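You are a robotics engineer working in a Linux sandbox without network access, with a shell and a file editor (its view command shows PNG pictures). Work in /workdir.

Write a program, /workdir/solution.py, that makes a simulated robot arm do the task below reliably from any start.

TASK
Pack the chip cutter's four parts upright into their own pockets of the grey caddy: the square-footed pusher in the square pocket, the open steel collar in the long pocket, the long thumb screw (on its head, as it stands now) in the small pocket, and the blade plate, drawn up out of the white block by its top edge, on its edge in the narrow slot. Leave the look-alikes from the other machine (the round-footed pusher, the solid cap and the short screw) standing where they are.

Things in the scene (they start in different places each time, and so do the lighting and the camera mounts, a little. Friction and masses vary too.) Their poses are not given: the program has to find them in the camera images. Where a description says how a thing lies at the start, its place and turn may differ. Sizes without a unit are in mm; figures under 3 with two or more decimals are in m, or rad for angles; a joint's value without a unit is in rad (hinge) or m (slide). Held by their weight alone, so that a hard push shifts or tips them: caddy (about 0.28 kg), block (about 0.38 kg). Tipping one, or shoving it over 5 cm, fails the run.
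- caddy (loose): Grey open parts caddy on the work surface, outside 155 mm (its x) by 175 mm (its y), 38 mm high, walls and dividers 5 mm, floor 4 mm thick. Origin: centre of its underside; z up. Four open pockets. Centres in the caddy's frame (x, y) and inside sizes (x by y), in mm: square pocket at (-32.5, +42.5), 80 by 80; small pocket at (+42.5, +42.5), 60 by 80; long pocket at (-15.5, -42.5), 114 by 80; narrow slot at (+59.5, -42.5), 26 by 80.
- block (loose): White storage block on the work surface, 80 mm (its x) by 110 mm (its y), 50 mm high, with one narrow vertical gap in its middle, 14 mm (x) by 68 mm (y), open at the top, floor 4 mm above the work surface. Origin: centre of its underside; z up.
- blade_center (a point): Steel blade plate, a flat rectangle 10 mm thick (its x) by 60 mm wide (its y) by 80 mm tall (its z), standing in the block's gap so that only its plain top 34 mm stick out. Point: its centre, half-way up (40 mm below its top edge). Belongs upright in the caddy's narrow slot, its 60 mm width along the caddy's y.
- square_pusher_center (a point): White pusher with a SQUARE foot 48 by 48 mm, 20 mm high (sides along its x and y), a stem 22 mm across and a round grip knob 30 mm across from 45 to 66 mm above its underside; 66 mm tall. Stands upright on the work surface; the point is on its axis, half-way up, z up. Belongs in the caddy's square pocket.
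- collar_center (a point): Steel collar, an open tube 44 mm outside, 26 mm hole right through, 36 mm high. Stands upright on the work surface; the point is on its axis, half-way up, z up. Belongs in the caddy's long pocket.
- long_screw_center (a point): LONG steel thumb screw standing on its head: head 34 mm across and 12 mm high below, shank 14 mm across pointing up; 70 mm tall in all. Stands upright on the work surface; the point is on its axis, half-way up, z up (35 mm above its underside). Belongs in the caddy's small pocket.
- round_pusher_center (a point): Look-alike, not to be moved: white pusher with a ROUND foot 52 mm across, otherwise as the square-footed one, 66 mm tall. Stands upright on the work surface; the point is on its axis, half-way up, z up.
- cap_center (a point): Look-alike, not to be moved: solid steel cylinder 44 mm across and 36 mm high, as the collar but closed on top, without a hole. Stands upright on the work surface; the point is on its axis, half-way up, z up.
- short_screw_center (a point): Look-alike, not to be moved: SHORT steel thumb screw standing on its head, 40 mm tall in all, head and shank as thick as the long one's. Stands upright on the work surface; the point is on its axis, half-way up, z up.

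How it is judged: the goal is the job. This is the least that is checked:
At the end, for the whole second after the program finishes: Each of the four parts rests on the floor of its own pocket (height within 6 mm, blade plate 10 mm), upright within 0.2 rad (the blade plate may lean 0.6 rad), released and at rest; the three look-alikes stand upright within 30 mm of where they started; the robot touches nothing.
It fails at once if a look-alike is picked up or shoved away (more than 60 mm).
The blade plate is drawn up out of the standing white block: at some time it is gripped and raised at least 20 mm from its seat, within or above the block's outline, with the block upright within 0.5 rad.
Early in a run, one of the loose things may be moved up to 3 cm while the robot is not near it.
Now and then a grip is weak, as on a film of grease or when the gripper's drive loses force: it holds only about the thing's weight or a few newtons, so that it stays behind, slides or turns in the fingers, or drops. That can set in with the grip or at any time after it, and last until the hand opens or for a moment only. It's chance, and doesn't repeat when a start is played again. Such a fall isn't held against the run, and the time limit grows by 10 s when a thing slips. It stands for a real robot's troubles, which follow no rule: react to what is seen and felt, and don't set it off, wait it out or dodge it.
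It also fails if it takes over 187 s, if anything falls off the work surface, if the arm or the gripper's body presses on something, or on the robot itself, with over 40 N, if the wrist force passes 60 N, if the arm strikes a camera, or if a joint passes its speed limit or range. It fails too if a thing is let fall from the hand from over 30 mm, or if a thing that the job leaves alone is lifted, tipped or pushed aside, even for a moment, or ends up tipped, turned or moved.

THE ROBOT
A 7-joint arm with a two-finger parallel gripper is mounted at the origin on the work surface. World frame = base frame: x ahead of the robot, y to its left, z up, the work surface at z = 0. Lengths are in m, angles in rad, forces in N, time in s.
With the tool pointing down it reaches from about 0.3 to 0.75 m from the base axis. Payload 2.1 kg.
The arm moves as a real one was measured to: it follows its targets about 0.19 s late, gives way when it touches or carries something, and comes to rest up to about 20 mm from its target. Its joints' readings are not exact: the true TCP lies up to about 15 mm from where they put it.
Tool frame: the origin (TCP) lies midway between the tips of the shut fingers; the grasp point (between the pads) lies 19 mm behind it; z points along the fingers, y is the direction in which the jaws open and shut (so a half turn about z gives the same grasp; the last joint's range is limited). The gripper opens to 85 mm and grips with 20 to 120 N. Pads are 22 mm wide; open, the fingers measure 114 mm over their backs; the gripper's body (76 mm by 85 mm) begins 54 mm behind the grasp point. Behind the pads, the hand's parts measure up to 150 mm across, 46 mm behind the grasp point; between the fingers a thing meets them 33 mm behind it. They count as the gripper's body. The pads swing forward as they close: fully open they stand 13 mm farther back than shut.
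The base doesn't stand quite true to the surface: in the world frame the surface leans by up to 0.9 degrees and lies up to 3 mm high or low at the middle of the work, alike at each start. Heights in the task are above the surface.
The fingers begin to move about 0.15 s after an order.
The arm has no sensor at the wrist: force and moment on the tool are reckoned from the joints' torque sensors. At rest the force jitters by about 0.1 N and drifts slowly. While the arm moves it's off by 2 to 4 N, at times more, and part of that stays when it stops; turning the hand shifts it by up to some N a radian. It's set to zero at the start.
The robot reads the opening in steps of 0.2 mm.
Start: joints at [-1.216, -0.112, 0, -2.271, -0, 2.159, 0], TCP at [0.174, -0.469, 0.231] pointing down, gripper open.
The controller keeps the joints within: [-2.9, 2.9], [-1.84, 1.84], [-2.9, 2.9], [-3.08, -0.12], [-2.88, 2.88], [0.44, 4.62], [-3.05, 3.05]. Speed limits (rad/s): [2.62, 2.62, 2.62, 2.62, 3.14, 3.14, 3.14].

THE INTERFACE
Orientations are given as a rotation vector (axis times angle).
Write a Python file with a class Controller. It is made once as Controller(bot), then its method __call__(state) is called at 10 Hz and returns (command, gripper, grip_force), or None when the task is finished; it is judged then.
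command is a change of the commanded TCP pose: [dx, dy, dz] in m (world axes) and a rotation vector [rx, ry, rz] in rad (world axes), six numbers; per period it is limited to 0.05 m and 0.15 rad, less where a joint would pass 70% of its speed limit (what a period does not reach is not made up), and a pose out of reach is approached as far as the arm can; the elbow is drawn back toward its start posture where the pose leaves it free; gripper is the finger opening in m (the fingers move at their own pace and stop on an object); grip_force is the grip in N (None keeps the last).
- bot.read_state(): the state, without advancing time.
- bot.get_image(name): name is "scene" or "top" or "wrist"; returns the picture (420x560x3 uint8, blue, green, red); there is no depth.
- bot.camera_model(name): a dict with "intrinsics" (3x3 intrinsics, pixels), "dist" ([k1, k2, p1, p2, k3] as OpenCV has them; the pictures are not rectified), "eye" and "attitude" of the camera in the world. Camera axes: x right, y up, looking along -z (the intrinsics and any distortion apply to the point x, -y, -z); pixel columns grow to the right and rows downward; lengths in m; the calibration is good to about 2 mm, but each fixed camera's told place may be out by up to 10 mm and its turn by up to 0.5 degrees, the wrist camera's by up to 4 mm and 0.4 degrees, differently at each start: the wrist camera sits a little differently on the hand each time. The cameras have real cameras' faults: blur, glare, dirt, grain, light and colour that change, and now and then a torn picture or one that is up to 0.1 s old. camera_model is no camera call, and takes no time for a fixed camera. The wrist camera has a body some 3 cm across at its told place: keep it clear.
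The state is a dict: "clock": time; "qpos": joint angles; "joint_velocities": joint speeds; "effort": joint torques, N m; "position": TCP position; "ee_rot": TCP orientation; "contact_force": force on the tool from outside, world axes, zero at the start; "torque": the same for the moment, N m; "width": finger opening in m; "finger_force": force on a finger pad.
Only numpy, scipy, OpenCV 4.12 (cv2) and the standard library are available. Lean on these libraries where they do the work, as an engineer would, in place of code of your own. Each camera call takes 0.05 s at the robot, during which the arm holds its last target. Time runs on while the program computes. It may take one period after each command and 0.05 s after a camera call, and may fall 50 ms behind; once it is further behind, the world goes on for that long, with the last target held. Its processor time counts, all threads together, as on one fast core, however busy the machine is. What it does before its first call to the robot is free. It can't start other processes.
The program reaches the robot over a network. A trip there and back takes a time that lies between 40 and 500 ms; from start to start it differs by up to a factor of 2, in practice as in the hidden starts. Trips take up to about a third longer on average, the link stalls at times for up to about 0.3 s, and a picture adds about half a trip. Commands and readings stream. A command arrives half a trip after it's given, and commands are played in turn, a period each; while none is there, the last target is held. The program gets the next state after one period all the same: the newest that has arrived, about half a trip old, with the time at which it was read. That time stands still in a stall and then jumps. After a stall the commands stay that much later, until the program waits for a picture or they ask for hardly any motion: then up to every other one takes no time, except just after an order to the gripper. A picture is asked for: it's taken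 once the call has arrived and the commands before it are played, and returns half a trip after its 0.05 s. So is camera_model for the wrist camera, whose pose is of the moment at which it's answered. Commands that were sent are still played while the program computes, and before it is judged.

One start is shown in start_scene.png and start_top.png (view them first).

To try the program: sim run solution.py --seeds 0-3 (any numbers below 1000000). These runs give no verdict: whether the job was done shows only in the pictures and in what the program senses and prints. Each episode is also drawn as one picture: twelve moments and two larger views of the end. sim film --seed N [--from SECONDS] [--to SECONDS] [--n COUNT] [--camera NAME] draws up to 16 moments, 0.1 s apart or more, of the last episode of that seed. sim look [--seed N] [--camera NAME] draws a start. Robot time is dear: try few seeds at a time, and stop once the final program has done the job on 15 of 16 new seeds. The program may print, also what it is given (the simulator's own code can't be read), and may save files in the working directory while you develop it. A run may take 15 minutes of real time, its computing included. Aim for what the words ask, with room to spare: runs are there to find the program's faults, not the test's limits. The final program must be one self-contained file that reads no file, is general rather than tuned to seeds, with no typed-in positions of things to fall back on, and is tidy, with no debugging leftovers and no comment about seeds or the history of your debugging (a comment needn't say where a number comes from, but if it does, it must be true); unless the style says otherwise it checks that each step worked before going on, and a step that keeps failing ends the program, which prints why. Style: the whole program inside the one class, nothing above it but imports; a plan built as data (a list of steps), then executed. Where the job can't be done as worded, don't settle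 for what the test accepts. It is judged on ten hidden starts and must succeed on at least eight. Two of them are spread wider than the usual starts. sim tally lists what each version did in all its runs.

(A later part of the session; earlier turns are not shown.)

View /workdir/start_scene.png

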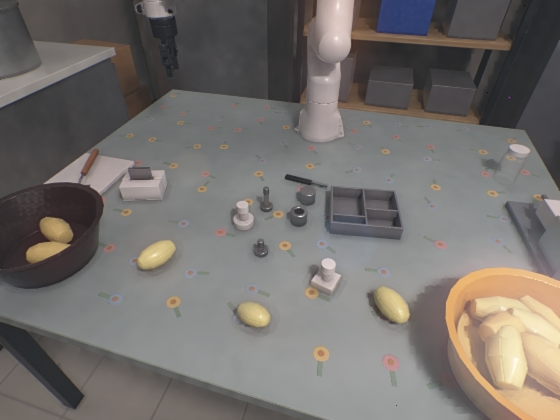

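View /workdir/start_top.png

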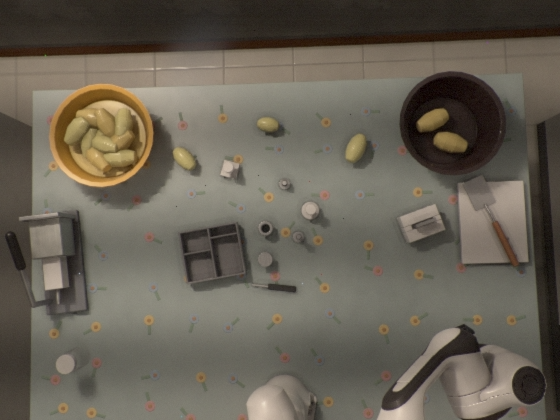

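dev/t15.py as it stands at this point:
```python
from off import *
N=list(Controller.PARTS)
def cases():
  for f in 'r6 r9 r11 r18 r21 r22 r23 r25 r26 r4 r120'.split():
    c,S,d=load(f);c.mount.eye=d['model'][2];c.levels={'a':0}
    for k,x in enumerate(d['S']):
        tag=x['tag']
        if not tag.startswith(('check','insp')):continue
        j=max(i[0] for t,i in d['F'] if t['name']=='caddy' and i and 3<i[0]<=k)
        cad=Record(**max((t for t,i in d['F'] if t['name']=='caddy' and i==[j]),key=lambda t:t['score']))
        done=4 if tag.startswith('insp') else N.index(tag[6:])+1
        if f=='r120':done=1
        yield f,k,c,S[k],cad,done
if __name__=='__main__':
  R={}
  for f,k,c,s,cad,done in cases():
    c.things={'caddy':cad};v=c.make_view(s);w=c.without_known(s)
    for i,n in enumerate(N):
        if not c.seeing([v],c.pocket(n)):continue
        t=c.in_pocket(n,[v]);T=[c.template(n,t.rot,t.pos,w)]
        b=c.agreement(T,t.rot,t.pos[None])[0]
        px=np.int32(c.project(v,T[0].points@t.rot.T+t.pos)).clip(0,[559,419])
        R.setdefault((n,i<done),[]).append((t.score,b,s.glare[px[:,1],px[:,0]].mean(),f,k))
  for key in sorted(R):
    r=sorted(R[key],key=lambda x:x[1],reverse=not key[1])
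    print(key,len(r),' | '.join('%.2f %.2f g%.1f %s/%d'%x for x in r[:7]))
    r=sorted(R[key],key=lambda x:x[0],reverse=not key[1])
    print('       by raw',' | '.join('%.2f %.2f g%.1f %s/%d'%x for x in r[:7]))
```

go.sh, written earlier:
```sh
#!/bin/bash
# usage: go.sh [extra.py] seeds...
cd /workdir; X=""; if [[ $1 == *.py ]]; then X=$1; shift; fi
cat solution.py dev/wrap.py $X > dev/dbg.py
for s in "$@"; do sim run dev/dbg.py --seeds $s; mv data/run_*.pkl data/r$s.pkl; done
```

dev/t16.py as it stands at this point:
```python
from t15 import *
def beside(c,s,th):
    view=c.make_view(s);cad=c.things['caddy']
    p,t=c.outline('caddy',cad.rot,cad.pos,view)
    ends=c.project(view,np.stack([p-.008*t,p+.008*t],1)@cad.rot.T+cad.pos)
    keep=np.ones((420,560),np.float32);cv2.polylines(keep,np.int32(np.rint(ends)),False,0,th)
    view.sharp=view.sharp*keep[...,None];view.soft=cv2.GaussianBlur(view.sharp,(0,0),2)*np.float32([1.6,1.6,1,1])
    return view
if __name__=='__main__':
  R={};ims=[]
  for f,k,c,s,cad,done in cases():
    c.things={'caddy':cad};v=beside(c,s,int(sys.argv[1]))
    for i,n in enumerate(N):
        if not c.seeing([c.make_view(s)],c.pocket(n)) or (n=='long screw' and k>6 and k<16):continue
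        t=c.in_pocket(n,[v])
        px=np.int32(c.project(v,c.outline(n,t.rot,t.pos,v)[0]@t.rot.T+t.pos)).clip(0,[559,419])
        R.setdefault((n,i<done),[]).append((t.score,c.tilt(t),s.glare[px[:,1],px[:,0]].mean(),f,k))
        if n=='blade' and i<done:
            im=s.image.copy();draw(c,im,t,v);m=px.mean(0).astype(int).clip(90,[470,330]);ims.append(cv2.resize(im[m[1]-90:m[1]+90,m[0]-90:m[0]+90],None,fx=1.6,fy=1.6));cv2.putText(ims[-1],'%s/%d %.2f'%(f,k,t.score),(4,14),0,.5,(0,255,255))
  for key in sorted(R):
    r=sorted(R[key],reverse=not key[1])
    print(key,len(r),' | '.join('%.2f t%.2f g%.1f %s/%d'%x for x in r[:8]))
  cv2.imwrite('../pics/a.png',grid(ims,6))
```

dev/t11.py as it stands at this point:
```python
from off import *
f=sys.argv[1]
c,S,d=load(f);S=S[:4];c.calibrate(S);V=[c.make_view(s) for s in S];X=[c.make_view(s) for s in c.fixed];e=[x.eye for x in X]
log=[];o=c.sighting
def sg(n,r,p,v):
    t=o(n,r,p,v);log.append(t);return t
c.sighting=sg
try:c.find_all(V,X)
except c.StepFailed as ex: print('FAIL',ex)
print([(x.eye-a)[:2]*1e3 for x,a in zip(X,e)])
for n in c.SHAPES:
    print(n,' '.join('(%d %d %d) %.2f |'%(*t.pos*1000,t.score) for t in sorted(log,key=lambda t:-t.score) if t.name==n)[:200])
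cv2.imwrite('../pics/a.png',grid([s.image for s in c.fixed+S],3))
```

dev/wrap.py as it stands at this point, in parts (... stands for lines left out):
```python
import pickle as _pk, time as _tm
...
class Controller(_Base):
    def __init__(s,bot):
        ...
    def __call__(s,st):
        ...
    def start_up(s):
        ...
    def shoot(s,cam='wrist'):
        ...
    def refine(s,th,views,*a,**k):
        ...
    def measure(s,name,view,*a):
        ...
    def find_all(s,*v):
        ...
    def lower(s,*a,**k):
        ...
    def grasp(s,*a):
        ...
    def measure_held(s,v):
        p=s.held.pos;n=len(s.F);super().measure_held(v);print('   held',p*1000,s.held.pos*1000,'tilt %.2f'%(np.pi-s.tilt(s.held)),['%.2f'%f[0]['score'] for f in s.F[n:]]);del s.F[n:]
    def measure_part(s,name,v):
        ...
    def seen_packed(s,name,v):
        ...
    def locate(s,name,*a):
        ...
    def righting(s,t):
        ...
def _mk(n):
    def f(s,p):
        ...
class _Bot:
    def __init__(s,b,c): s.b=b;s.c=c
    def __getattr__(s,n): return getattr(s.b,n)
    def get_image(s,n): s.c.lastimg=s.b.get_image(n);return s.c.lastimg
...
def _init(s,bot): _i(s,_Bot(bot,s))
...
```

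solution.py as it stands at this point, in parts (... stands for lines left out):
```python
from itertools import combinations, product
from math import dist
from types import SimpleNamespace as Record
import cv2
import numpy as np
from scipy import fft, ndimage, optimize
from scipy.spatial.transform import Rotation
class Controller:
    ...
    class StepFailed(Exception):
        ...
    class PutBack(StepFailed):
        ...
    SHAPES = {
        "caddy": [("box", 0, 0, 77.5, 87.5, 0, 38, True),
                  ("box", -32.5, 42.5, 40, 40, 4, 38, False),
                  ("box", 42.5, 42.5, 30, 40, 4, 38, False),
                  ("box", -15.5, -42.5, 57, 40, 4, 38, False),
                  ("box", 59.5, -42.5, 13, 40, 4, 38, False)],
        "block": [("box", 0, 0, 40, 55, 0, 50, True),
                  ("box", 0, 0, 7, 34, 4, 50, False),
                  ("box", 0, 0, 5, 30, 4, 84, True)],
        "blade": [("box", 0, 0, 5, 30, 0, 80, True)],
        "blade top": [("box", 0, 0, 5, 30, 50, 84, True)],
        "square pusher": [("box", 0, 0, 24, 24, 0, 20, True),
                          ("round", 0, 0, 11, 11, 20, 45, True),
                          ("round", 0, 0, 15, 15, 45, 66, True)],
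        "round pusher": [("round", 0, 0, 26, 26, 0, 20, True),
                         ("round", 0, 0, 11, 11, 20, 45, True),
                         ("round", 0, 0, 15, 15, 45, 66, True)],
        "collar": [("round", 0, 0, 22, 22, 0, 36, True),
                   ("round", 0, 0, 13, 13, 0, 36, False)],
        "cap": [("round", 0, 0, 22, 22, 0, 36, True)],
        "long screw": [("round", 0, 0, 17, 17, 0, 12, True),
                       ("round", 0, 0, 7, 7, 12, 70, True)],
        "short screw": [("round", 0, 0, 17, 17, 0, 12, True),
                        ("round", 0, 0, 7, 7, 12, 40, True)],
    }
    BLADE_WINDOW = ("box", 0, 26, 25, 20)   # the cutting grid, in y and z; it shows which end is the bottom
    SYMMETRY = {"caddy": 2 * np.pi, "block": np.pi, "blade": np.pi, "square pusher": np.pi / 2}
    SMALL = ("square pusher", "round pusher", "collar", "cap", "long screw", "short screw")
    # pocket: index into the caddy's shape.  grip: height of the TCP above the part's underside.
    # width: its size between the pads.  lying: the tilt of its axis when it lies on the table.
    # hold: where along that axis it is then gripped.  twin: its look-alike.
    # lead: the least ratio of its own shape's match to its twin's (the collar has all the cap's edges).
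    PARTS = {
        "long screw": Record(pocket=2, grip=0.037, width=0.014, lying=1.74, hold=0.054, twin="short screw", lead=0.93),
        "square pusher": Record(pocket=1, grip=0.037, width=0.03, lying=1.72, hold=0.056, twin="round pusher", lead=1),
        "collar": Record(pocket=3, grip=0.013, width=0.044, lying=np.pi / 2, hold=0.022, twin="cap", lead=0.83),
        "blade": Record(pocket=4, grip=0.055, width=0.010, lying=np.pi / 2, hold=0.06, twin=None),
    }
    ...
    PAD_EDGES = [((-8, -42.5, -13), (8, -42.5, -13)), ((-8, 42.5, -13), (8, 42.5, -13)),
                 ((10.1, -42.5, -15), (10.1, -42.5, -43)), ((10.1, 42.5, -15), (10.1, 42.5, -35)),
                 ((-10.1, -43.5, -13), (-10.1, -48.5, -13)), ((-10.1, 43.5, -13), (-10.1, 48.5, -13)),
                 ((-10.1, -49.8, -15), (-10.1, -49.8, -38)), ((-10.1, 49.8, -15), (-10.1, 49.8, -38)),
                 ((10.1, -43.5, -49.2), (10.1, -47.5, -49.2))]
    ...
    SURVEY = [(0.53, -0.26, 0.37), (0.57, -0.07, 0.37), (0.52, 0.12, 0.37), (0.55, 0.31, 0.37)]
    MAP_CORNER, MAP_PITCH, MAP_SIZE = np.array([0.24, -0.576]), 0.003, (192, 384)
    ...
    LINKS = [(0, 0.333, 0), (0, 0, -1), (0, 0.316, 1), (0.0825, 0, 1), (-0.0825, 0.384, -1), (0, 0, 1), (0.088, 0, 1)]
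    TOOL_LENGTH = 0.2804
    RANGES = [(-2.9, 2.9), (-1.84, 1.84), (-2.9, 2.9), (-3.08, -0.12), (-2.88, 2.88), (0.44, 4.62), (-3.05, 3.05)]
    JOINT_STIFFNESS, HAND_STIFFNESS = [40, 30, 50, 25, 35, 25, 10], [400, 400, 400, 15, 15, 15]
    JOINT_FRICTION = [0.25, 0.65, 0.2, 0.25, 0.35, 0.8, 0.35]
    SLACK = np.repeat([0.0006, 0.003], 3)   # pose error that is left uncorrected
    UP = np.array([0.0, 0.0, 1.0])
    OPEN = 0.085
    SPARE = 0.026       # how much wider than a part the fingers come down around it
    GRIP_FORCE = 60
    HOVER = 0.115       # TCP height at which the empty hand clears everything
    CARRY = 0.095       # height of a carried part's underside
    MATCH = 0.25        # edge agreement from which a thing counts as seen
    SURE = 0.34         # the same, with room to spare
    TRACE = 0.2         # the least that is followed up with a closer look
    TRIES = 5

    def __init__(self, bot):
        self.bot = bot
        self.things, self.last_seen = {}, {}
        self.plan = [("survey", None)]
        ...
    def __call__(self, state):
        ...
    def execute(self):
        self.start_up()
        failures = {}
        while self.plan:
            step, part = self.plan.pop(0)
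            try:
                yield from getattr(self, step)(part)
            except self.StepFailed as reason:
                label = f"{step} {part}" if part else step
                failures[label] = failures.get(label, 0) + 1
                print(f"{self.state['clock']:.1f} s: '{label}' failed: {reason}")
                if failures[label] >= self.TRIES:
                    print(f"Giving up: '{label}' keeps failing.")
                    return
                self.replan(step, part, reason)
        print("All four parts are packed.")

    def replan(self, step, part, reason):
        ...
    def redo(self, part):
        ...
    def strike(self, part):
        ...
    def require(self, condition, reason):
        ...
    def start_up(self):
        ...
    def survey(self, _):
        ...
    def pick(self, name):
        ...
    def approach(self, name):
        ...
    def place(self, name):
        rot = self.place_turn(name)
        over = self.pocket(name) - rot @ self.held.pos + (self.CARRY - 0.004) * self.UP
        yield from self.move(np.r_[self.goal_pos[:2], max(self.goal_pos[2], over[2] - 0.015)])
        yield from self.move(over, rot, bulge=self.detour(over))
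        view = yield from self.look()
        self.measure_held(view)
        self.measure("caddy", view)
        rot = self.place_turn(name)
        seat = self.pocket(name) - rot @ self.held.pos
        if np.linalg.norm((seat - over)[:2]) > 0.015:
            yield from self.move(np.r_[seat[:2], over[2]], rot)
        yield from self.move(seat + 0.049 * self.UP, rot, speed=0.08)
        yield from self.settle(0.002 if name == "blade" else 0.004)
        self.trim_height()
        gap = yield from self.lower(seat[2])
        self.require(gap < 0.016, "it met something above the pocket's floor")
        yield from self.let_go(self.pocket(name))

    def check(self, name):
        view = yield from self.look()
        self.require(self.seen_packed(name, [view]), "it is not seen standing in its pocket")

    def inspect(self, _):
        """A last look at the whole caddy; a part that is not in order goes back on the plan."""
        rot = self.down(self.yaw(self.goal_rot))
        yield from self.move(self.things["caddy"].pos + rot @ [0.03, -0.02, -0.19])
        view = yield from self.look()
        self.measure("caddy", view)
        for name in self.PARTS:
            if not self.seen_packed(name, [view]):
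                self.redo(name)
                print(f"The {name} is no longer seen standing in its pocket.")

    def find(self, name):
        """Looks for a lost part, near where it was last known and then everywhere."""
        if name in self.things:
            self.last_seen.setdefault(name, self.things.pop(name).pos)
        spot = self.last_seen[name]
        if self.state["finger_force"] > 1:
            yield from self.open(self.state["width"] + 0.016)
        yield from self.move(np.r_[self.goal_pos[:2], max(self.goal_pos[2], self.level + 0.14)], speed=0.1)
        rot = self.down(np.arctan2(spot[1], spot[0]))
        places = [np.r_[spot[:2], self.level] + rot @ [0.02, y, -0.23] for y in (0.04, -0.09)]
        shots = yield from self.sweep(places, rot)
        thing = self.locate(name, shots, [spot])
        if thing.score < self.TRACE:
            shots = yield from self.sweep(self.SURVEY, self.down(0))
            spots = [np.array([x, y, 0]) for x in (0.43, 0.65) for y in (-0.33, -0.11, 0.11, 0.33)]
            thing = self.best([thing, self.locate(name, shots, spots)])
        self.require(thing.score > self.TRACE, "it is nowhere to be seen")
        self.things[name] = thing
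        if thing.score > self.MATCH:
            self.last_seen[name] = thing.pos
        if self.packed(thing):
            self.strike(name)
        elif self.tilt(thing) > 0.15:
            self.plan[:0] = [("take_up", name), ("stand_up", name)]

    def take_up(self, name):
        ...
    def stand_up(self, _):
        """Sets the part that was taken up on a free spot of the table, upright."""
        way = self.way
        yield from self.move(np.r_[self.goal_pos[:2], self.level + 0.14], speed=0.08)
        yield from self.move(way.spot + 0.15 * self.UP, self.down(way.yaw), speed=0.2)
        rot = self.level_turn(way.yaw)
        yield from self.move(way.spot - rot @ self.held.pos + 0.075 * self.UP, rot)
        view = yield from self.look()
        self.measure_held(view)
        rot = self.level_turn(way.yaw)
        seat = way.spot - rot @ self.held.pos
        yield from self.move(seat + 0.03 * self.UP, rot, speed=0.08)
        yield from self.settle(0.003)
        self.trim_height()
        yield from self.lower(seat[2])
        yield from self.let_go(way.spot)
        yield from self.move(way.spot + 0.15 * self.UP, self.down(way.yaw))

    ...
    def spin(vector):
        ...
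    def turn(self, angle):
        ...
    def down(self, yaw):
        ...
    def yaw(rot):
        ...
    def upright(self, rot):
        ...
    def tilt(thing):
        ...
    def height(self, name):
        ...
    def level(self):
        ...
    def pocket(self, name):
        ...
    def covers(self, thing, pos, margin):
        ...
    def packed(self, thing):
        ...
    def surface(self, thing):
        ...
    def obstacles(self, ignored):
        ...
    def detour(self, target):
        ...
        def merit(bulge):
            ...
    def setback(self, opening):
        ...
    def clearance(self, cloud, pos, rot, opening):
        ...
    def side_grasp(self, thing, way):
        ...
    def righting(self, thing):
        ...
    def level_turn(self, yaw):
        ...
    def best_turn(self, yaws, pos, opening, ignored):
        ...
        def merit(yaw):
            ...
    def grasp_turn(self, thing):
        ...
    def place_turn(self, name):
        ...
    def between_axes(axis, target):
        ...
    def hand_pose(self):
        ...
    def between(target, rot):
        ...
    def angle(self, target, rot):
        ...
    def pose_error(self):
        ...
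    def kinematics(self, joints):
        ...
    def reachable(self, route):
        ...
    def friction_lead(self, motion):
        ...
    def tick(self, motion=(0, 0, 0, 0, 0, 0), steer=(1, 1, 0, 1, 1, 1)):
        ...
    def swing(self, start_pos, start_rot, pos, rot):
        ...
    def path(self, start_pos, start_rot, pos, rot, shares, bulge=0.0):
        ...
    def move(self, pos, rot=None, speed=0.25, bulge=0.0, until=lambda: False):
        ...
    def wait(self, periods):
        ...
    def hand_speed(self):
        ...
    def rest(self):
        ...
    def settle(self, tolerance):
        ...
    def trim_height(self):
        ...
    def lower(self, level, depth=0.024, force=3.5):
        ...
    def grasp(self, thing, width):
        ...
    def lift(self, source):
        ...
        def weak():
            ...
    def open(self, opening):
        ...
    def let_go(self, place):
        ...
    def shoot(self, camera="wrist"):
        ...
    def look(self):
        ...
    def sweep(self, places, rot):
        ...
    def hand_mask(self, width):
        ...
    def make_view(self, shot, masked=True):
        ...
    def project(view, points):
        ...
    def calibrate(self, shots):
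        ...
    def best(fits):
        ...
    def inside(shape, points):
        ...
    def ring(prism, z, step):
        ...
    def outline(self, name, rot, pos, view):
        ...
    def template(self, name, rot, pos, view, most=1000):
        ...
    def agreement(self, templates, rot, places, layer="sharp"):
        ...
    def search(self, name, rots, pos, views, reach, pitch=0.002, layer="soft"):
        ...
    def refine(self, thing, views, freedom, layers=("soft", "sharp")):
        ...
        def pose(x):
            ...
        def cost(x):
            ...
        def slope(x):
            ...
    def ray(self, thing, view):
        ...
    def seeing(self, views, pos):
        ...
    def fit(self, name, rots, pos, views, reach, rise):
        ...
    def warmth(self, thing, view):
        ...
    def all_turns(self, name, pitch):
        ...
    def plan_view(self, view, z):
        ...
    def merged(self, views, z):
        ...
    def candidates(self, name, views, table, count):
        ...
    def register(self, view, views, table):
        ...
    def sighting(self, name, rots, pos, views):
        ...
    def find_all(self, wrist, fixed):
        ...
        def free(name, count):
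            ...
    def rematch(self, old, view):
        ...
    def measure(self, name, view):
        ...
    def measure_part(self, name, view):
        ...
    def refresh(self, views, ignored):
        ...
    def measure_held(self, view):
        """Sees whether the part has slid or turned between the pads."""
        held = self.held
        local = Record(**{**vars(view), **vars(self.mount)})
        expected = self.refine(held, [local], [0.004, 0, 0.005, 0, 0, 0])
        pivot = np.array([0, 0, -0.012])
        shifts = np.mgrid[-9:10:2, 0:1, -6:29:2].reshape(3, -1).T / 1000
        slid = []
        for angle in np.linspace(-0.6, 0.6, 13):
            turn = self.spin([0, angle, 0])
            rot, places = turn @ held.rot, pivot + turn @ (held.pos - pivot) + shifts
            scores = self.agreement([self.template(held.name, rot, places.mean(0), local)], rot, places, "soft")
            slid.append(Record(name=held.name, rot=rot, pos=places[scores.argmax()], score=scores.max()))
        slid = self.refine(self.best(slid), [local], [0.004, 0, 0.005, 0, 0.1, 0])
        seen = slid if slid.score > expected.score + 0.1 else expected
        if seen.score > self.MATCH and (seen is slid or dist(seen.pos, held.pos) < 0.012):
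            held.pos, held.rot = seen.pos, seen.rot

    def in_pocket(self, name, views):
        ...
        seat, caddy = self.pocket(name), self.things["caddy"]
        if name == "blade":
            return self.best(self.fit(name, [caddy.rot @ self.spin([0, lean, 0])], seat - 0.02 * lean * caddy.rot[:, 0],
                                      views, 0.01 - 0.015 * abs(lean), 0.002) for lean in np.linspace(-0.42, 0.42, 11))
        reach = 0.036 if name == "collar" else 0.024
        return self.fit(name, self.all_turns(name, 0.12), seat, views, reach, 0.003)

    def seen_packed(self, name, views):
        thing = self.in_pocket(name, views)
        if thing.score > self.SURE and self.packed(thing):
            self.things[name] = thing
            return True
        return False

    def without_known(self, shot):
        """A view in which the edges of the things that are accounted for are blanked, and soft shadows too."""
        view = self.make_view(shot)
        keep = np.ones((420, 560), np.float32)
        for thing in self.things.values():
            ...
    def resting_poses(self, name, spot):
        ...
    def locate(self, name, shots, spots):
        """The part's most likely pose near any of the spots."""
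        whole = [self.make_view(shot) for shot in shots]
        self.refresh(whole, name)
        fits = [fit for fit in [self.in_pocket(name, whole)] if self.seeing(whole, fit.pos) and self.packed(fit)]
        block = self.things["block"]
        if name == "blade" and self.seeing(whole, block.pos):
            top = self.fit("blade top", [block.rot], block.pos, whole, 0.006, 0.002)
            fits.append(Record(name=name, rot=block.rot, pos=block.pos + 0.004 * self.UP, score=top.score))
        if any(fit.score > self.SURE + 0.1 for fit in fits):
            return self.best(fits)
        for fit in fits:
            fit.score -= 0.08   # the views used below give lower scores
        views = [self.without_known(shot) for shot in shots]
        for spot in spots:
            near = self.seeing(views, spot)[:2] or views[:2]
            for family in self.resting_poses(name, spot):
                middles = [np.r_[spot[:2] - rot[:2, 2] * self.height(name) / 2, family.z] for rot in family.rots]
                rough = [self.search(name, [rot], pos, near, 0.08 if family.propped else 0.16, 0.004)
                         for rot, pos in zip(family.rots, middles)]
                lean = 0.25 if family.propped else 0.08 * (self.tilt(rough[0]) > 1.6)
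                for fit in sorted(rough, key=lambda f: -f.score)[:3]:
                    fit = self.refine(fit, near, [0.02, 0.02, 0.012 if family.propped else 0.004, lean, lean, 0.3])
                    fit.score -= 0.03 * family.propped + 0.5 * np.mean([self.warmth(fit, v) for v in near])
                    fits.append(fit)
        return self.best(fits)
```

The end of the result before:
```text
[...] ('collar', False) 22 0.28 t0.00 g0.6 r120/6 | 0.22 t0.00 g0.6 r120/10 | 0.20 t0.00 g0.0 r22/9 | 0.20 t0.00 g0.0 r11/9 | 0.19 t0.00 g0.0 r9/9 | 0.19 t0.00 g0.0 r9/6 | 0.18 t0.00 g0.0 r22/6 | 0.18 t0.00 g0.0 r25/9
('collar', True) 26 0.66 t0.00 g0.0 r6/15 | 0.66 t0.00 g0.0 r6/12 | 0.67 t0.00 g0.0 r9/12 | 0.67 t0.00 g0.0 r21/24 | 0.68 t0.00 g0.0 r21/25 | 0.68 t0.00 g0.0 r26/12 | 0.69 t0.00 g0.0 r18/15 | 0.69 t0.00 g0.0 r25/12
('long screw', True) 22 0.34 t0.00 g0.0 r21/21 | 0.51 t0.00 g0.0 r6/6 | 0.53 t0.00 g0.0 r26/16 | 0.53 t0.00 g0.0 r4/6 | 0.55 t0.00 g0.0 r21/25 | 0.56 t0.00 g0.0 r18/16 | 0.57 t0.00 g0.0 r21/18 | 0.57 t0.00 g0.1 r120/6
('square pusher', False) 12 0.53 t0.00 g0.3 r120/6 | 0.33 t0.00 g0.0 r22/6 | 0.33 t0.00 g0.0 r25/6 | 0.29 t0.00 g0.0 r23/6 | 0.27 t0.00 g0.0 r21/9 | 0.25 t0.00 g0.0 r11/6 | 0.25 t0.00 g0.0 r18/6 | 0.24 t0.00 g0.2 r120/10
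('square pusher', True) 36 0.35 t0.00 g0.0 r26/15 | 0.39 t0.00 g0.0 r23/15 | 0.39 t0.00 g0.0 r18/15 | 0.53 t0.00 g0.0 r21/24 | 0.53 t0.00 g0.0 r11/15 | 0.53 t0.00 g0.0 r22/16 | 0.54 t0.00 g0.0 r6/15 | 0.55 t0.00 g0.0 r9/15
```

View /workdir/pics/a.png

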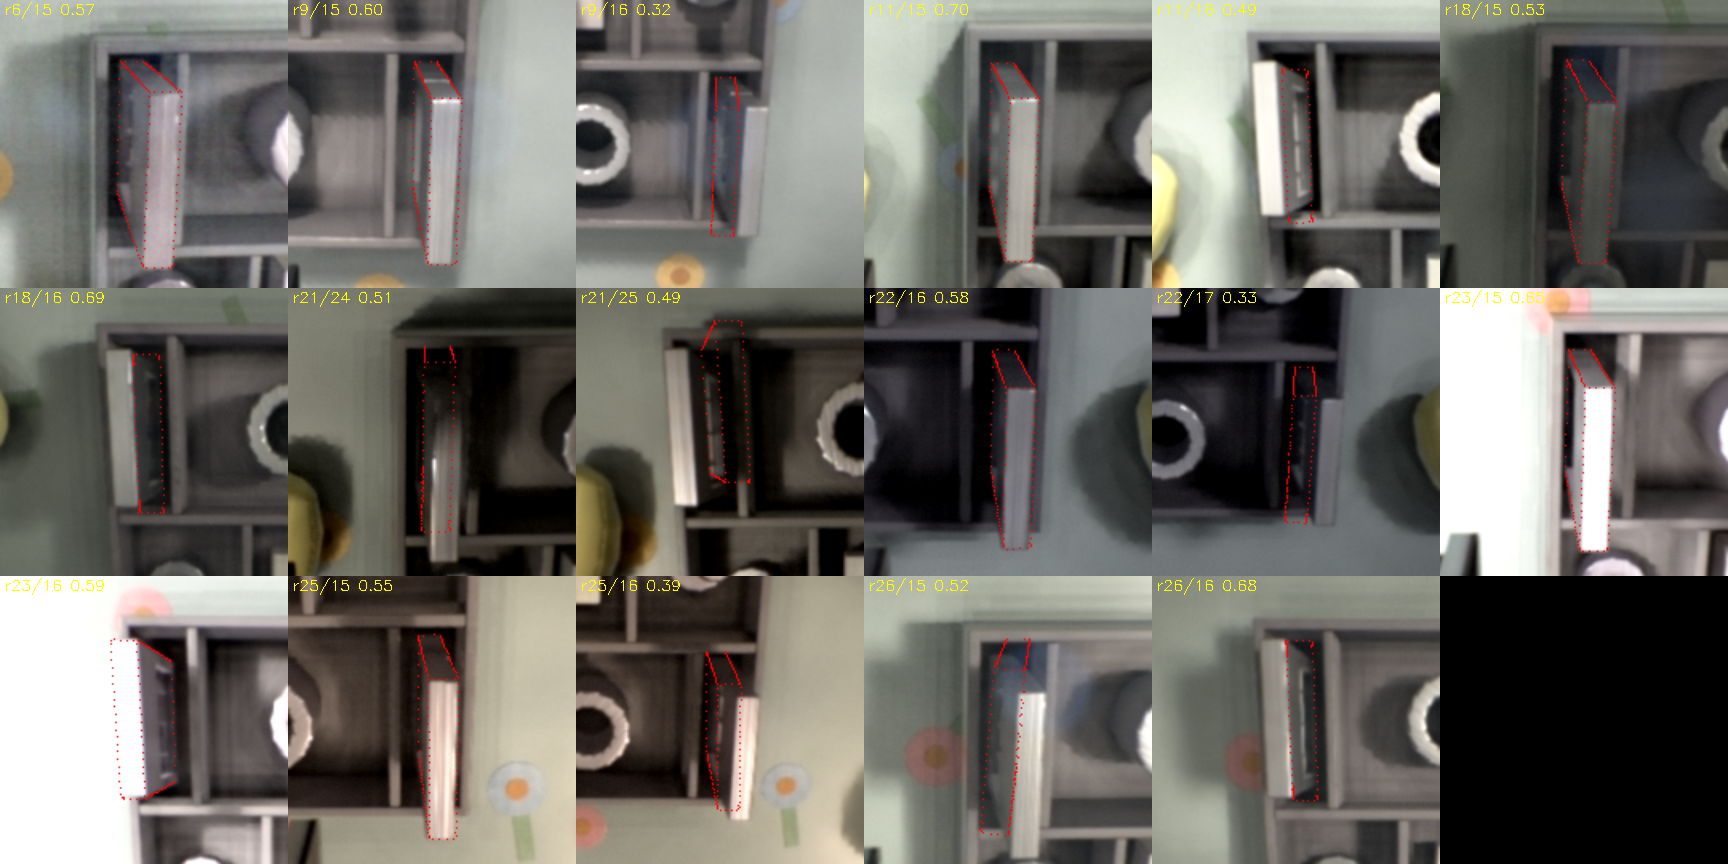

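```bash
cd /workdir/dev && cat > t17.py <<'E'
from t15 import *
import types
mode=sys.argv[1];KEEP=int(sys.argv[2])
def patch(c):
    o=c.outline
    def ol(name,rot,pos,view):
        p,t=o(name,rot,pos,view)
        if name=='blade': k=(abs(t[:,1])<.5)|((np.arange(len(p))%KEEP==0)&(p[:,2]>.07))
        elif name=='square pusher': k=(p[:,2]>.021)|(np.arange(len(p))%KEEP==0)
        else: k=p[:,0]<9
        return p[k],t[k]
    c.outline=ol
R={};ims=[];seen=set()
for f,k,c,s,cad,done in cases():
    if f not in seen: patch(c);seen.add(f)
    c.things={'caddy':cad};v=c.make_view(s)
    for i,n in enumerate(N):
        if not c.seeing([v],c.pocket(n)) or n in('long screw','collar'):continue
        t=c.in_pocket(n,[v])
        px=np.int32(c.project(v,c.outline(n,t.rot,t.pos,v)[0]@t.rot.T+t.pos)).clip(0,[559,419])
        R.setdefault((n,i<done),[]).append((t.score,c.tilt(t),s.glare[px[:,1],px[:,0]].mean(),f,k))
        if n=='blade' and (i<done or t.score>.3):
            im=s.image.copy();draw(c,im,t,v);m=px.mean(0).astype(int).clip(90,[470,330]);ims.append(cv2.resize(im[m[1]-90:m[1]+90,m[0]-90:m[0]+90],None,fx=1.4,fy=1.4));cv2.putText(ims[-1],'%s/%d %.2f'%(f,k,t.score),(4,14),0,.5,(0,255,255))
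for key in sorted(R):
    r=sorted(R[key],reverse=not key[1])
    print(key,len(r),' | '.join('%.2f t%.2f g%.1f %s/%d'%x for x in r[:8]))
cv2.imwrite('../pics/a.png',grid(ims[:35],7))
E
python3 t17.py a 1000; python3 t17.py a 3
```

View /workdir/pics/a.png

```text
('blade', False) 26 0.65 t0.25 g0.0 r23/9 | 0.64 t0.18 g0.0 r21/18 | 0.62 t0.18 g0.1 r120/6 | 0.58 t0.25 g0.0 r11/9 | 0.56 t0.44 g0.0 r4/9 | 0.54 t0.34 g0.0 r21/21 | 0.51 t0.18 g0.0 r22/6 | 0.51 t0.18 g0.0 r11/6
('blade', True) 17 0.36 t0.17 g0.0 r25/16 | 0.40 t0.02 g0.0 r26/15 | 0.43 t0.01 g0.0 r9/15 | 0.45 t0.09 g0.0 r22/16 | 0.45 t0.01 g0.0 r18/15 | 0.45 t0.18 g0.0 r22/17 | 0.46 t0.02 g0.0 r25/15 | 0.47 t0.17 g0.0 r21/24
('square pusher', False) 12 0.43 t0.00 g0.3 r120/6 | 0.36 t0.00 g0.4 r120/10 | 0.28 t0.00 g0.0 r23/6 | 0.28 t0.00 g0.0 r11/6 | 0.27 t0.00 g0.0 r18/6 | 0.26 t0.00 g0.0 r6/6 | 0.25 t0.00 g0.0 r9/6 | 0.23 t0.00 g0.0 r21/9
('square pusher', True) 36 0.33 t0.00 g0.0 r23/15 | 0.41 t0.00 g0.0 r26/15 | 0.41 t0.00 g0.0 r6/15 | 0.48 t0.00 g0.0 r18/9 | 0.48 t0.00 g0.1 r11/9 | 0.50 t0.00 g0.0 r18/15 | 0.51 t0.00 g0.3 r6/9 | 0.51 t0.00 g0.0 r9/15
('blade', False) 26 0.62 t0.25 g0.0 r11/9 | 0.54 t0.25 g0.0 r23/9 | 0.54 t0.26 g0.0 r25/6 | 0.51 t0.44 g0.0 r4/9 | 0.50 t0.43 g0.0 r22/9 | 0.50 t0.26 g0.0 r21/18 | 0.49 t0.35 g0.0 r26/6 | 0.48 t0.18 g0.1 r120/6
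('blade', True) 17 0.36 t0.18 g0.0 r9/16 | 0.37 t0.01 g0.0 r25/16 | 0.40 t0.18 g0.0 r22/17 | 0.41 t0.02 g0.0 r26/15 | 0.47 t0.01 g0.0 r18/15 | 0.47 t0.09 g0.0 r22/16 | 0.48 t0.07 g0.0 r6/15 | 0.48 t0.01 g0.0 r9/15
('square pusher', False) 12 0.45 t0.00 g0.5 r120/6 | 0.30 t0.00 g0.3 r120/10 | 0.26 t0.00 g0.0 r22/6 | 0.24 t0.00 g0.0 r23/6 | 0.22 t0.00 g0.0 r11/6 | 0.22 t0.00 g0.0 r9/6 | 0.22 t0.00 g0.0 r21/9 | 0.21 t0.00 g0.0 r18/6
('square pusher', True) 36 0.43 t0.00 g0.0 r26/15 | 0.45 t0.00 g0.0 r23/15 | 0.50 t0.00 g0.0 r9/15 | 0.51 t0.00 g0.0 r18/15 | 0.52 t0.00 g0.0 r18/9 | 0.53 t0.00 g0.0 r6/15 | 0.54 t0.00 g0.2 r6/9 | 0.54 t0.00 g0.0 r22/12
```

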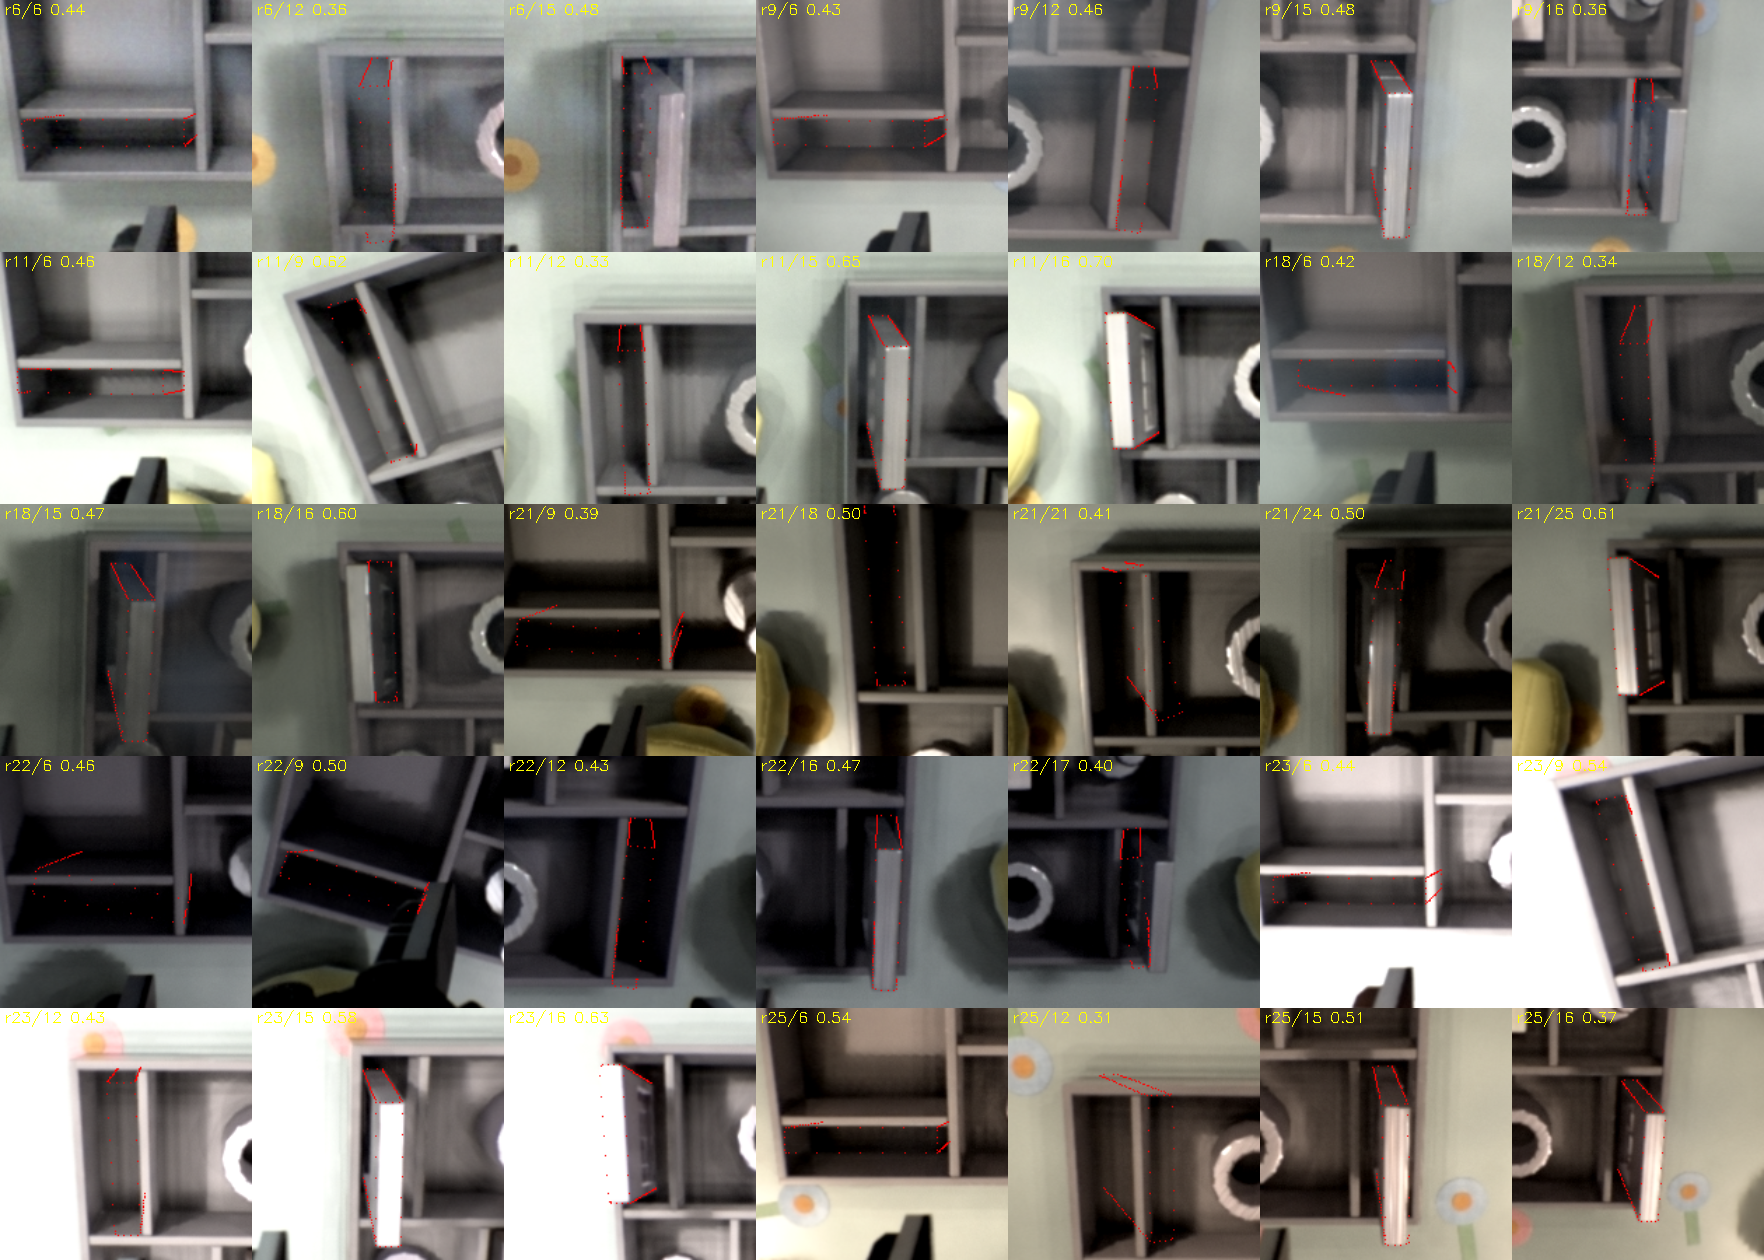

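```bash
cd /workdir/dev && cat > t18.py <<'E'
from t15 import *
R={}
for f,k,c,s,cad,done in cases():
    c.things={'caddy':cad};v=c.make_view(s)
    for i,n in enumerate(N):
        if not c.seeing([v],c.pocket(n)) or (n=='long screw' and 6<k<16):continue
        t=c.fit(n,[cad.rot],c.pocket(n),[v],0.006,0.002)
        px=np.int32(c.project(v,c.outline(n,t.rot,t.pos,v)[0]@t.rot.T+t.pos)).clip(0,[559,419])
        R.setdefault((n,i<done),[]).append((t.score,np.hypot(*(t.pos-c.pocket(n))[:2])*1e3,s.glare[px[:,1],px[:,0]].mean(),f,k))
for key in sorted(R):
    r=sorted(R[key],reverse=not key[1])
    print(key,len(r),' | '.join('%.2f d%.0f g%.1f %s/%d'%x for x in r[:9]))
print('two views')
for f in 'r21 r25 r27 r29 d27 d28 d24 d29'.split():
    try:c,S,d=load(f)
    except Exception as e: print(f,e);continue
    c.mount.eye=d['model'][2];c.levels={'a':0}
    fi=[k for k,x in enumerate(d['S']) if x['tag'].startswith('find')]
    for k in fi[::2][:5]:
        cs=[(i[0],t['score'],t) for t,i in d['F'] if t['name']=='caddy' and i and i[0]<=k]
        if not cs: continue
        cad=Record(**max(cs,key=lambda x:x[:2])[2]);c.things={'caddy':cad}
        V=c.seeing([c.make_view(s) for s in S[k:k+2]],c.pocket('blade'))
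        if not V: continue
        t=c.in_pocket('blade',V)
        print(f,k,d['S'][k]['tag'],'%.2f t%.2f'%(t.score,c.tilt(t)),[round(float(c.agreement([c.template('blade',t.rot,t.pos,v)],t.rot,t.pos[None])[0]),2) for v in V])
E
python3 t18.py
```

```text
('blade', False) 26 0.46 d16 g0.3 r23/6 | 0.45 d16 g0.0 r9/6 | 0.44 d6 g0.0 r21/18 | 0.44 d6 g0.3 r23/9 | 0.43 d19 g0.2 r120/6 | 0.42 d15 g0.0 r23/12 | 0.41 d17 g0.0 r18/6 | 0.40 d14 g0.0 r4/9 | 0.37 d17 g0.2 r11/6
('blade', True) 17 0.50 d2 g0.0 r9/16 | 0.51 d2 g0.0 r18/15 | 0.51 d2 g0.0 r22/17 | 0.54 d2 g0.0 r6/15 | 0.56 d1 g0.0 r25/16 | 0.56 d1 g0.0 r21/24 | 0.57 d2 g0.0 r26/15 | 0.59 d1 g0.0 r25/15 | 0.60 d1 g0.0 r9/15
('collar', False) 22 0.25 d19 g0.6 r120/10 | 0.23 d17 g0.7 r120/6 | 0.20 d7 g0.0 r22/9 | 0.19 d22 g0.0 r9/9 | 0.18 d8 g0.0 r25/9 | 0.16 d17 g0.0 r4/9 | 0.16 d9 g0.0 r22/6 | 0.16 d18 g0.0 r23/9 | 0.15 d12 g0.0 r23/6
('collar', True) 26 0.64 d2 g0.0 r21/25 | 0.65 d3 g0.0 r9/12 | 0.67 d2 g0.0 r6/12 | 0.67 d0 g0.0 r21/24 | 0.67 d1 g0.0 r6/15 | 0.68 d4 g0.0 r18/16 | 0.68 d3 g0.0 r18/15 | 0.68 d2 g0.0 r9/15 | 0.69 d2 g0.0 r26/15
('long screw', True) 22 0.36 d3 g0.0 r21/21 | 0.56 d5 g0.0 r18/6 | 0.56 d5 g0.0 r18/16 | 0.57 d3 g0.0 r21/25 | 0.58 d4 g0.0 r21/18 | 0.59 d3 g0.0 r26/16 | 0.60 d1 g0.0 r6/6 | 0.60 d5 g0.0 r9/6 | 0.60 d1 g0.0 r4/6
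('square pusher', False) 12 0.52 d4 g0.3 r120/6 | 0.30 d6 g0.0 r22/6 | 0.26 d5 g0.0 r23/6 | 0.24 d3 g0.0 r11/6 | 0.23 d6 g0.2 r120/10 | 0.22 d7 g0.0 r26/6 | 0.21 d6 g0.0 r18/6 | 0.21 d10 g0.0 r4/6 | 0.20 d4 g0.0 r21/9
('square pusher', True) 36 0.49 d2 g0.0 r26/15 | 0.50 d3 g0.0 r23/15 | 0.55 d1 g0.0 r22/16 | 0.55 d2 g0.0 r9/15 | 0.56 d5 g0.0 r18/15 | 0.56 d5 g0.0 r18/9 | 0.58 d2 g0.0 r22/12 | 0.59 d2 g0.0 r6/15 | 0.60 d4 g0.0 r25/12
two views
r21 5 find long screw 0.35 t0.34 [0.35, 0.05]
r21 11 find square pusher 0.40 t0.08 [0.4]
r21 14 find square pusher 0.41 t0.03 [0.41]
r21 26 find blade 0.62 t0.03 [0.61, 0.63]
r25 17 find blade 0.63 t0.02 [0.67, 0.58]
r27 6 find long screw 0.33 t0.44 [0.46, 0.22]
r27 10 find square pusher 0.39 t0.36 [0.35, 0.45]
r27 14 find collar 0.41 t0.27 [0.22, 0.56]
r27 18 find blade 0.35 t0.16 [0.48, 0.23]
r29 5 find square pusher 0.34 t0.27 [0.34, 0.33]
r29 7 find square pusher 0.37 t0.02 [0.37]
r29 9 find square pusher 0.36 t0.10 [0.35, 0.25]
r29 11 find square pusher 0.37 t0.36 [0.38, 0.36]
r29 13 find square pusher 0.41 t0.03 [0.39]
d27 6 find long screw 0.33 t0.44 [0.46, 0.22]
d27 10 find square pusher 0.39 t0.36 [0.35, 0.45]
d27 14 find collar 0.41 t0.27 [0.22, 0.56]
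d27 18 find blade 0.35 t0.16 [0.48, 0.23]
d28 5 find long screw 0.31 t0.25 [0.26, 0.37]
d28 8 find square pusher 0.36 t0.43 [0.33, 0.39]
d28 11 find collar 0.31 t0.10 [0.3, 0.32]
d28 14 find blade 0.32 t0.09 [0.4, 0.2]
d24 5 find long screw 0.32 t0.02 [0.23]
d24 15 find blade 0.31 t0.19 [0.31]
d29 5 find square pusher 0.34 t0.27 [0.34, 0.33]
d29 7 find square pusher 0.37 t0.02 [0.37]
d29 9 find square pusher 0.36 t0.10 [0.35, 0.25]
d29 11 find square pusher 0.37 t0.36 [0.38, 0.36]
d29 13 find square pusher 0.41 t0.03 [0.39]
```

```bash
cd /workdir && cp solution.py dev/v_15of16.py && python3 - <<'E'
s=open('solution.py').read()
def rep(a,b,n=1):
    global s
    assert s.count(a)==n,a
    s=s.replace(a,b)
rep("        self.measure_held(view)\n","        yield from self.measure_held(view)\n",2)
rep('''        """Sees whether the part has slid or turned between the pads."""
        held = self.held
        local = Record(**{**vars(view), **vars(self.mount)})
''','''        """Sees whether the part has slid or turned between the pads; that must show against two backgrounds."""
        held = self.held
        local = self.from_hand(view)
''')
rep('''        seen = slid if slid.score > expected.score + 0.1 else expected
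        if seen.score > self.MATCH and (seen is slid or dist(seen.pos, held.pos) < 0.012):
            held.pos, held.rot = seen.pos, seen.rot
''','''        if slid.score > max(expected.score + 0.1, self.MATCH):
            rot = self.goal_rot
            yield from self.move(self.goal_pos, self.turn(0.4) @ rot)
            local = self.from_hand((yield from self.look()))
            yield from self.move(self.goal_pos, rot)
            for fit in (expected, slid):
                template = self.template(held.name, fit.rot, fit.pos, local)
                fit.score = self.agreement([template], fit.rot, fit.pos[None])[0]
        seen = slid if slid.score > expected.score + 0.1 else expected
        if seen.score > self.MATCH and (seen is slid or dist(seen.pos, held.pos) < 0.012):
            held.pos, held.rot = seen.pos, seen.rot

    def from_hand(self, view):
        """The wrist view in the tool frame."""
        return Record(**{**vars(view), **vars(self.mount)})
''')
rep('''    def seen_packed(self, name, views):
        thing = self.in_pocket(name, views)
        if thing.score > self.SURE and self.packed(thing):
            self.things[name] = thing
            return True
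        return False
''','''    def seen_packed(self, name, view):
        if name == "blade":   # in a single view, a leaning blade's outline fits the empty slot as well
            thing = self.fit(name, [self.things["caddy"].rot], self.pocket(name), [view], 0.006, 0.002)
            seen = dist(thing.pos[:2], self.pocket(name)[:2]) < 0.008
        else:
            thing = self.in_pocket(name, [view])
            seen = self.packed(thing)
        if seen and thing.score > self.SURE:
            self.things[name] = thing
            return True
        return False
''')
rep("self.seen_packed(name, [view])","self.seen_packed(name, view)",2)
rep('''        fits = [fit for fit in [self.in_pocket(name, whole)] if self.seeing(whole, fit.pos) and self.packed(fit)]
        block = self.things["block"]
        if name == "blade" and self.seeing(whole, block.pos):
            top = self.fit("blade top", [block.rot], block.pos, whole, 0.006, 0.002)
            fits.append(Record(name=name, rot=block.rot, pos=block.pos + 0.004 * self.UP, score=top.score))
        if any(fit.score > self.SURE + 0.1 for fit in fits):
            return self.best(fits)
''','''        fits = [fit for fit in [self.in_pocket(name, whole)]
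                if self.seeing(whole, fit.pos) and self.packed(fit) and fit.score > self.CLEAR]
        block = self.things["block"]
        if name == "blade" and self.seeing(whole, block.pos):
            top = self.fit("blade top", [block.rot], block.pos, whole, 0.006, 0.002)
            fits.append(Record(name=name, rot=block.rot, pos=block.pos + 0.004 * self.UP, score=top.score))
        if any(fit.score > self.CLEAR for fit in fits):
            return self.best(fits)
''')
rep('''        if self.packed(thing):
            self.strike(name)
''','''        if self.packed(thing):
            self.require(thing.score > self.SURE, "it cannot be told whether it stands in its pocket")
            self.strike(name)
''')
rep('''    TRACE = 0.2 ''','''    CLEAR = 0.44        # the same, beyond doubt
    TRACE = 0.2 ''')
rep('''    TRIES = 5
''','''    TRIES = 5
    LAST_SEARCH = 145   # the latest time at which a search for a lost part is begun
''')
rep('''            step, part = self.plan.pop(0)
''','''            step, part = self.plan.pop(0)
            if step == "find" and self.state["clock"] > self.LAST_SEARCH and not self.state["finger_force"] > 1:
                print(f"Giving up: no time is left to look for the {part}.")
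                return
''')
s=s.replace(' and not self.state["finger_force"] > 1:',':')
open('solution.py','w').write(s)
w=open('dev/wrap.py').read()
w=w.replace("n=len(s.F);super().measure_held(v)","n=len(s.F);yield from super().measure_held(v)")
open('dev/wrap.py','w').write(w)
E
awk 'length>120' solution.py; dev/go.sh 120
```

```text
seed 120: ran (90.26 s, 5.72 s of it while the program computed)
  peaks (forces smoothed over 0.04 s; joint_speed as a share of its limit): {'wrist_N': 6.63, 'joint_speed': 0.29}
  printed:
    0.0 survey None
       found caddy 0.46 block 0.40 square pusher 0.43 round pusher 0.46 collar 0.58 cap 0.56 long screw 0.37 short screw 0.39 0.004916297135721535
    10.1 pick long screw
       measure long screw [0.6802 0.1217 0.0056] d [-11.7839   0.7345   0.7156] yaw 0.00 sc 0.43
       fits 
       closed 0.0122 58.6 [ 0.001   0.0007 -0.0001  0.0043  0.0015 -0.0056]
    21.2 place long screw
       held [ 0.8844 -0.     37.3342] [ 2.2473  0.     38.6937] tilt 0.00 ['0.34', '0.36']
       measure caddy [0.5111 0.3163 0.0054] d [-3.9268  0.3007  0.5102] yaw 0.14 sc 0.65
       gap 1.6 mm err [-0.0004  0.0004  0.0053  0.0064  0.0066]
    28.1 check long screw
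       packed long screw True 0.57 [ 2.5602 -0.7387 -2.699 ] tilt 0.00
    29.2 pick square pusher
       measure square pusher [ 0.654  -0.1199 -0.0021] d [-5.9836  4.0917 -4.9597] yaw 0.68 sc 0.58
       fits square pusher 0.55
       closed 0.0283 59.2 [ 0.0017 -0.0005 -0.0009 -0.0038 -0.0034  0.0049]
    37.6 place square pusher
       held [ 1.523   0.     38.0244] [ 1.523   0.     38.0244] tilt 0.00 ['0.09', '0.21']
       measure caddy [0.5102 0.3172 0.0062] d [-0.8323  0.8543  0.775 ] yaw 0.15 sc 0.60
       gap -2.7 mm err [-0.0007  0.0002 -0.0005  0.0039  0.0024]
    46.8 check square pusher
       packed square pusher True 0.62 [-0.3217 -3.0944  5.145 ] tilt 0.00
    47.7 pick collar
       measure collar [ 0.6253 -0.036   0.002 ] d [-0.6011 -1.3416 -1.3237] yaw 0.00 sc 0.63
       fits 
       closed 0.0422 61.0 [ 0.0015 -0.0003 -0.003  -0.0033 -0.0012  0.0073]
    55.8 place collar
       held [-0.8144  0.     17.4207] [-0.9516  0.     18.8591] tilt 0.00 ['0.55', '0.57']
       measure caddy [0.5121 0.3145 0.0062] d [ 1.8991 -2.6943 -0.0092] yaw 0.15 sc 0.51
       gap -0.9 mm err [ 0.0002  0.0004  0.0007 -0.0027  0.0039]
    64.5 check collar
       packed collar True 0.75 [ 1.5903  0.68   -5.0296] tilt 0.00
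    65.4 pick blade
       measure block [ 0.4003 -0.2099  0.0013] d [-2.6928 -4.8586 -3.5738] yaw 0.04 sc 0.51
       fits block 0.51
       closed 0.0088 60.9 [ 0.0005 -0.0017 -0.0004 -0.0055  0.001  -0.0047]
    75.5 place blade
       held [-1.1962 -0.     55.7065] [ 1.3294  0.     57.1324] tilt 0.00 ['0.31', '0.31']
       measure caddy [0.513  0.3149 0.0035] d [ 0.8948  0.4153 -2.711 ] yaw 0.15 sc 0.45
       gap 2.7 mm err [-0.0004  0.0004  0.0049  0.0053 -0.004 ]
    85.6 check blade
       packed blade True 0.68 [ 1.1923 -0.8823  0.2138] tilt 0.01
    86.5 inspect None
       measure caddy [0.5128 0.3163 0.0069] d [-0.2373  1.442   3.3892] yaw 0.15 sc 0.65
       packed long screw True 0.63 [ 2.3465 -0.9293 -2.0956] tilt 0.00
       packed square pusher True 0.61 [ 1.3626 -3.1858  5.4073] tilt 0.00
       packed collar True 0.67 [ 1.1067 -1.6646 -4.3705] tilt 0.00
       packed blade True 0.71 [ 1.7811 -1.2193 -1.216 ] tilt 0.01
    All four parts are packed.
seed 120 drawn, picture: /workdir/pics/film_53_120.png
1 run
```

View /workdir/pics/film_53_120.png

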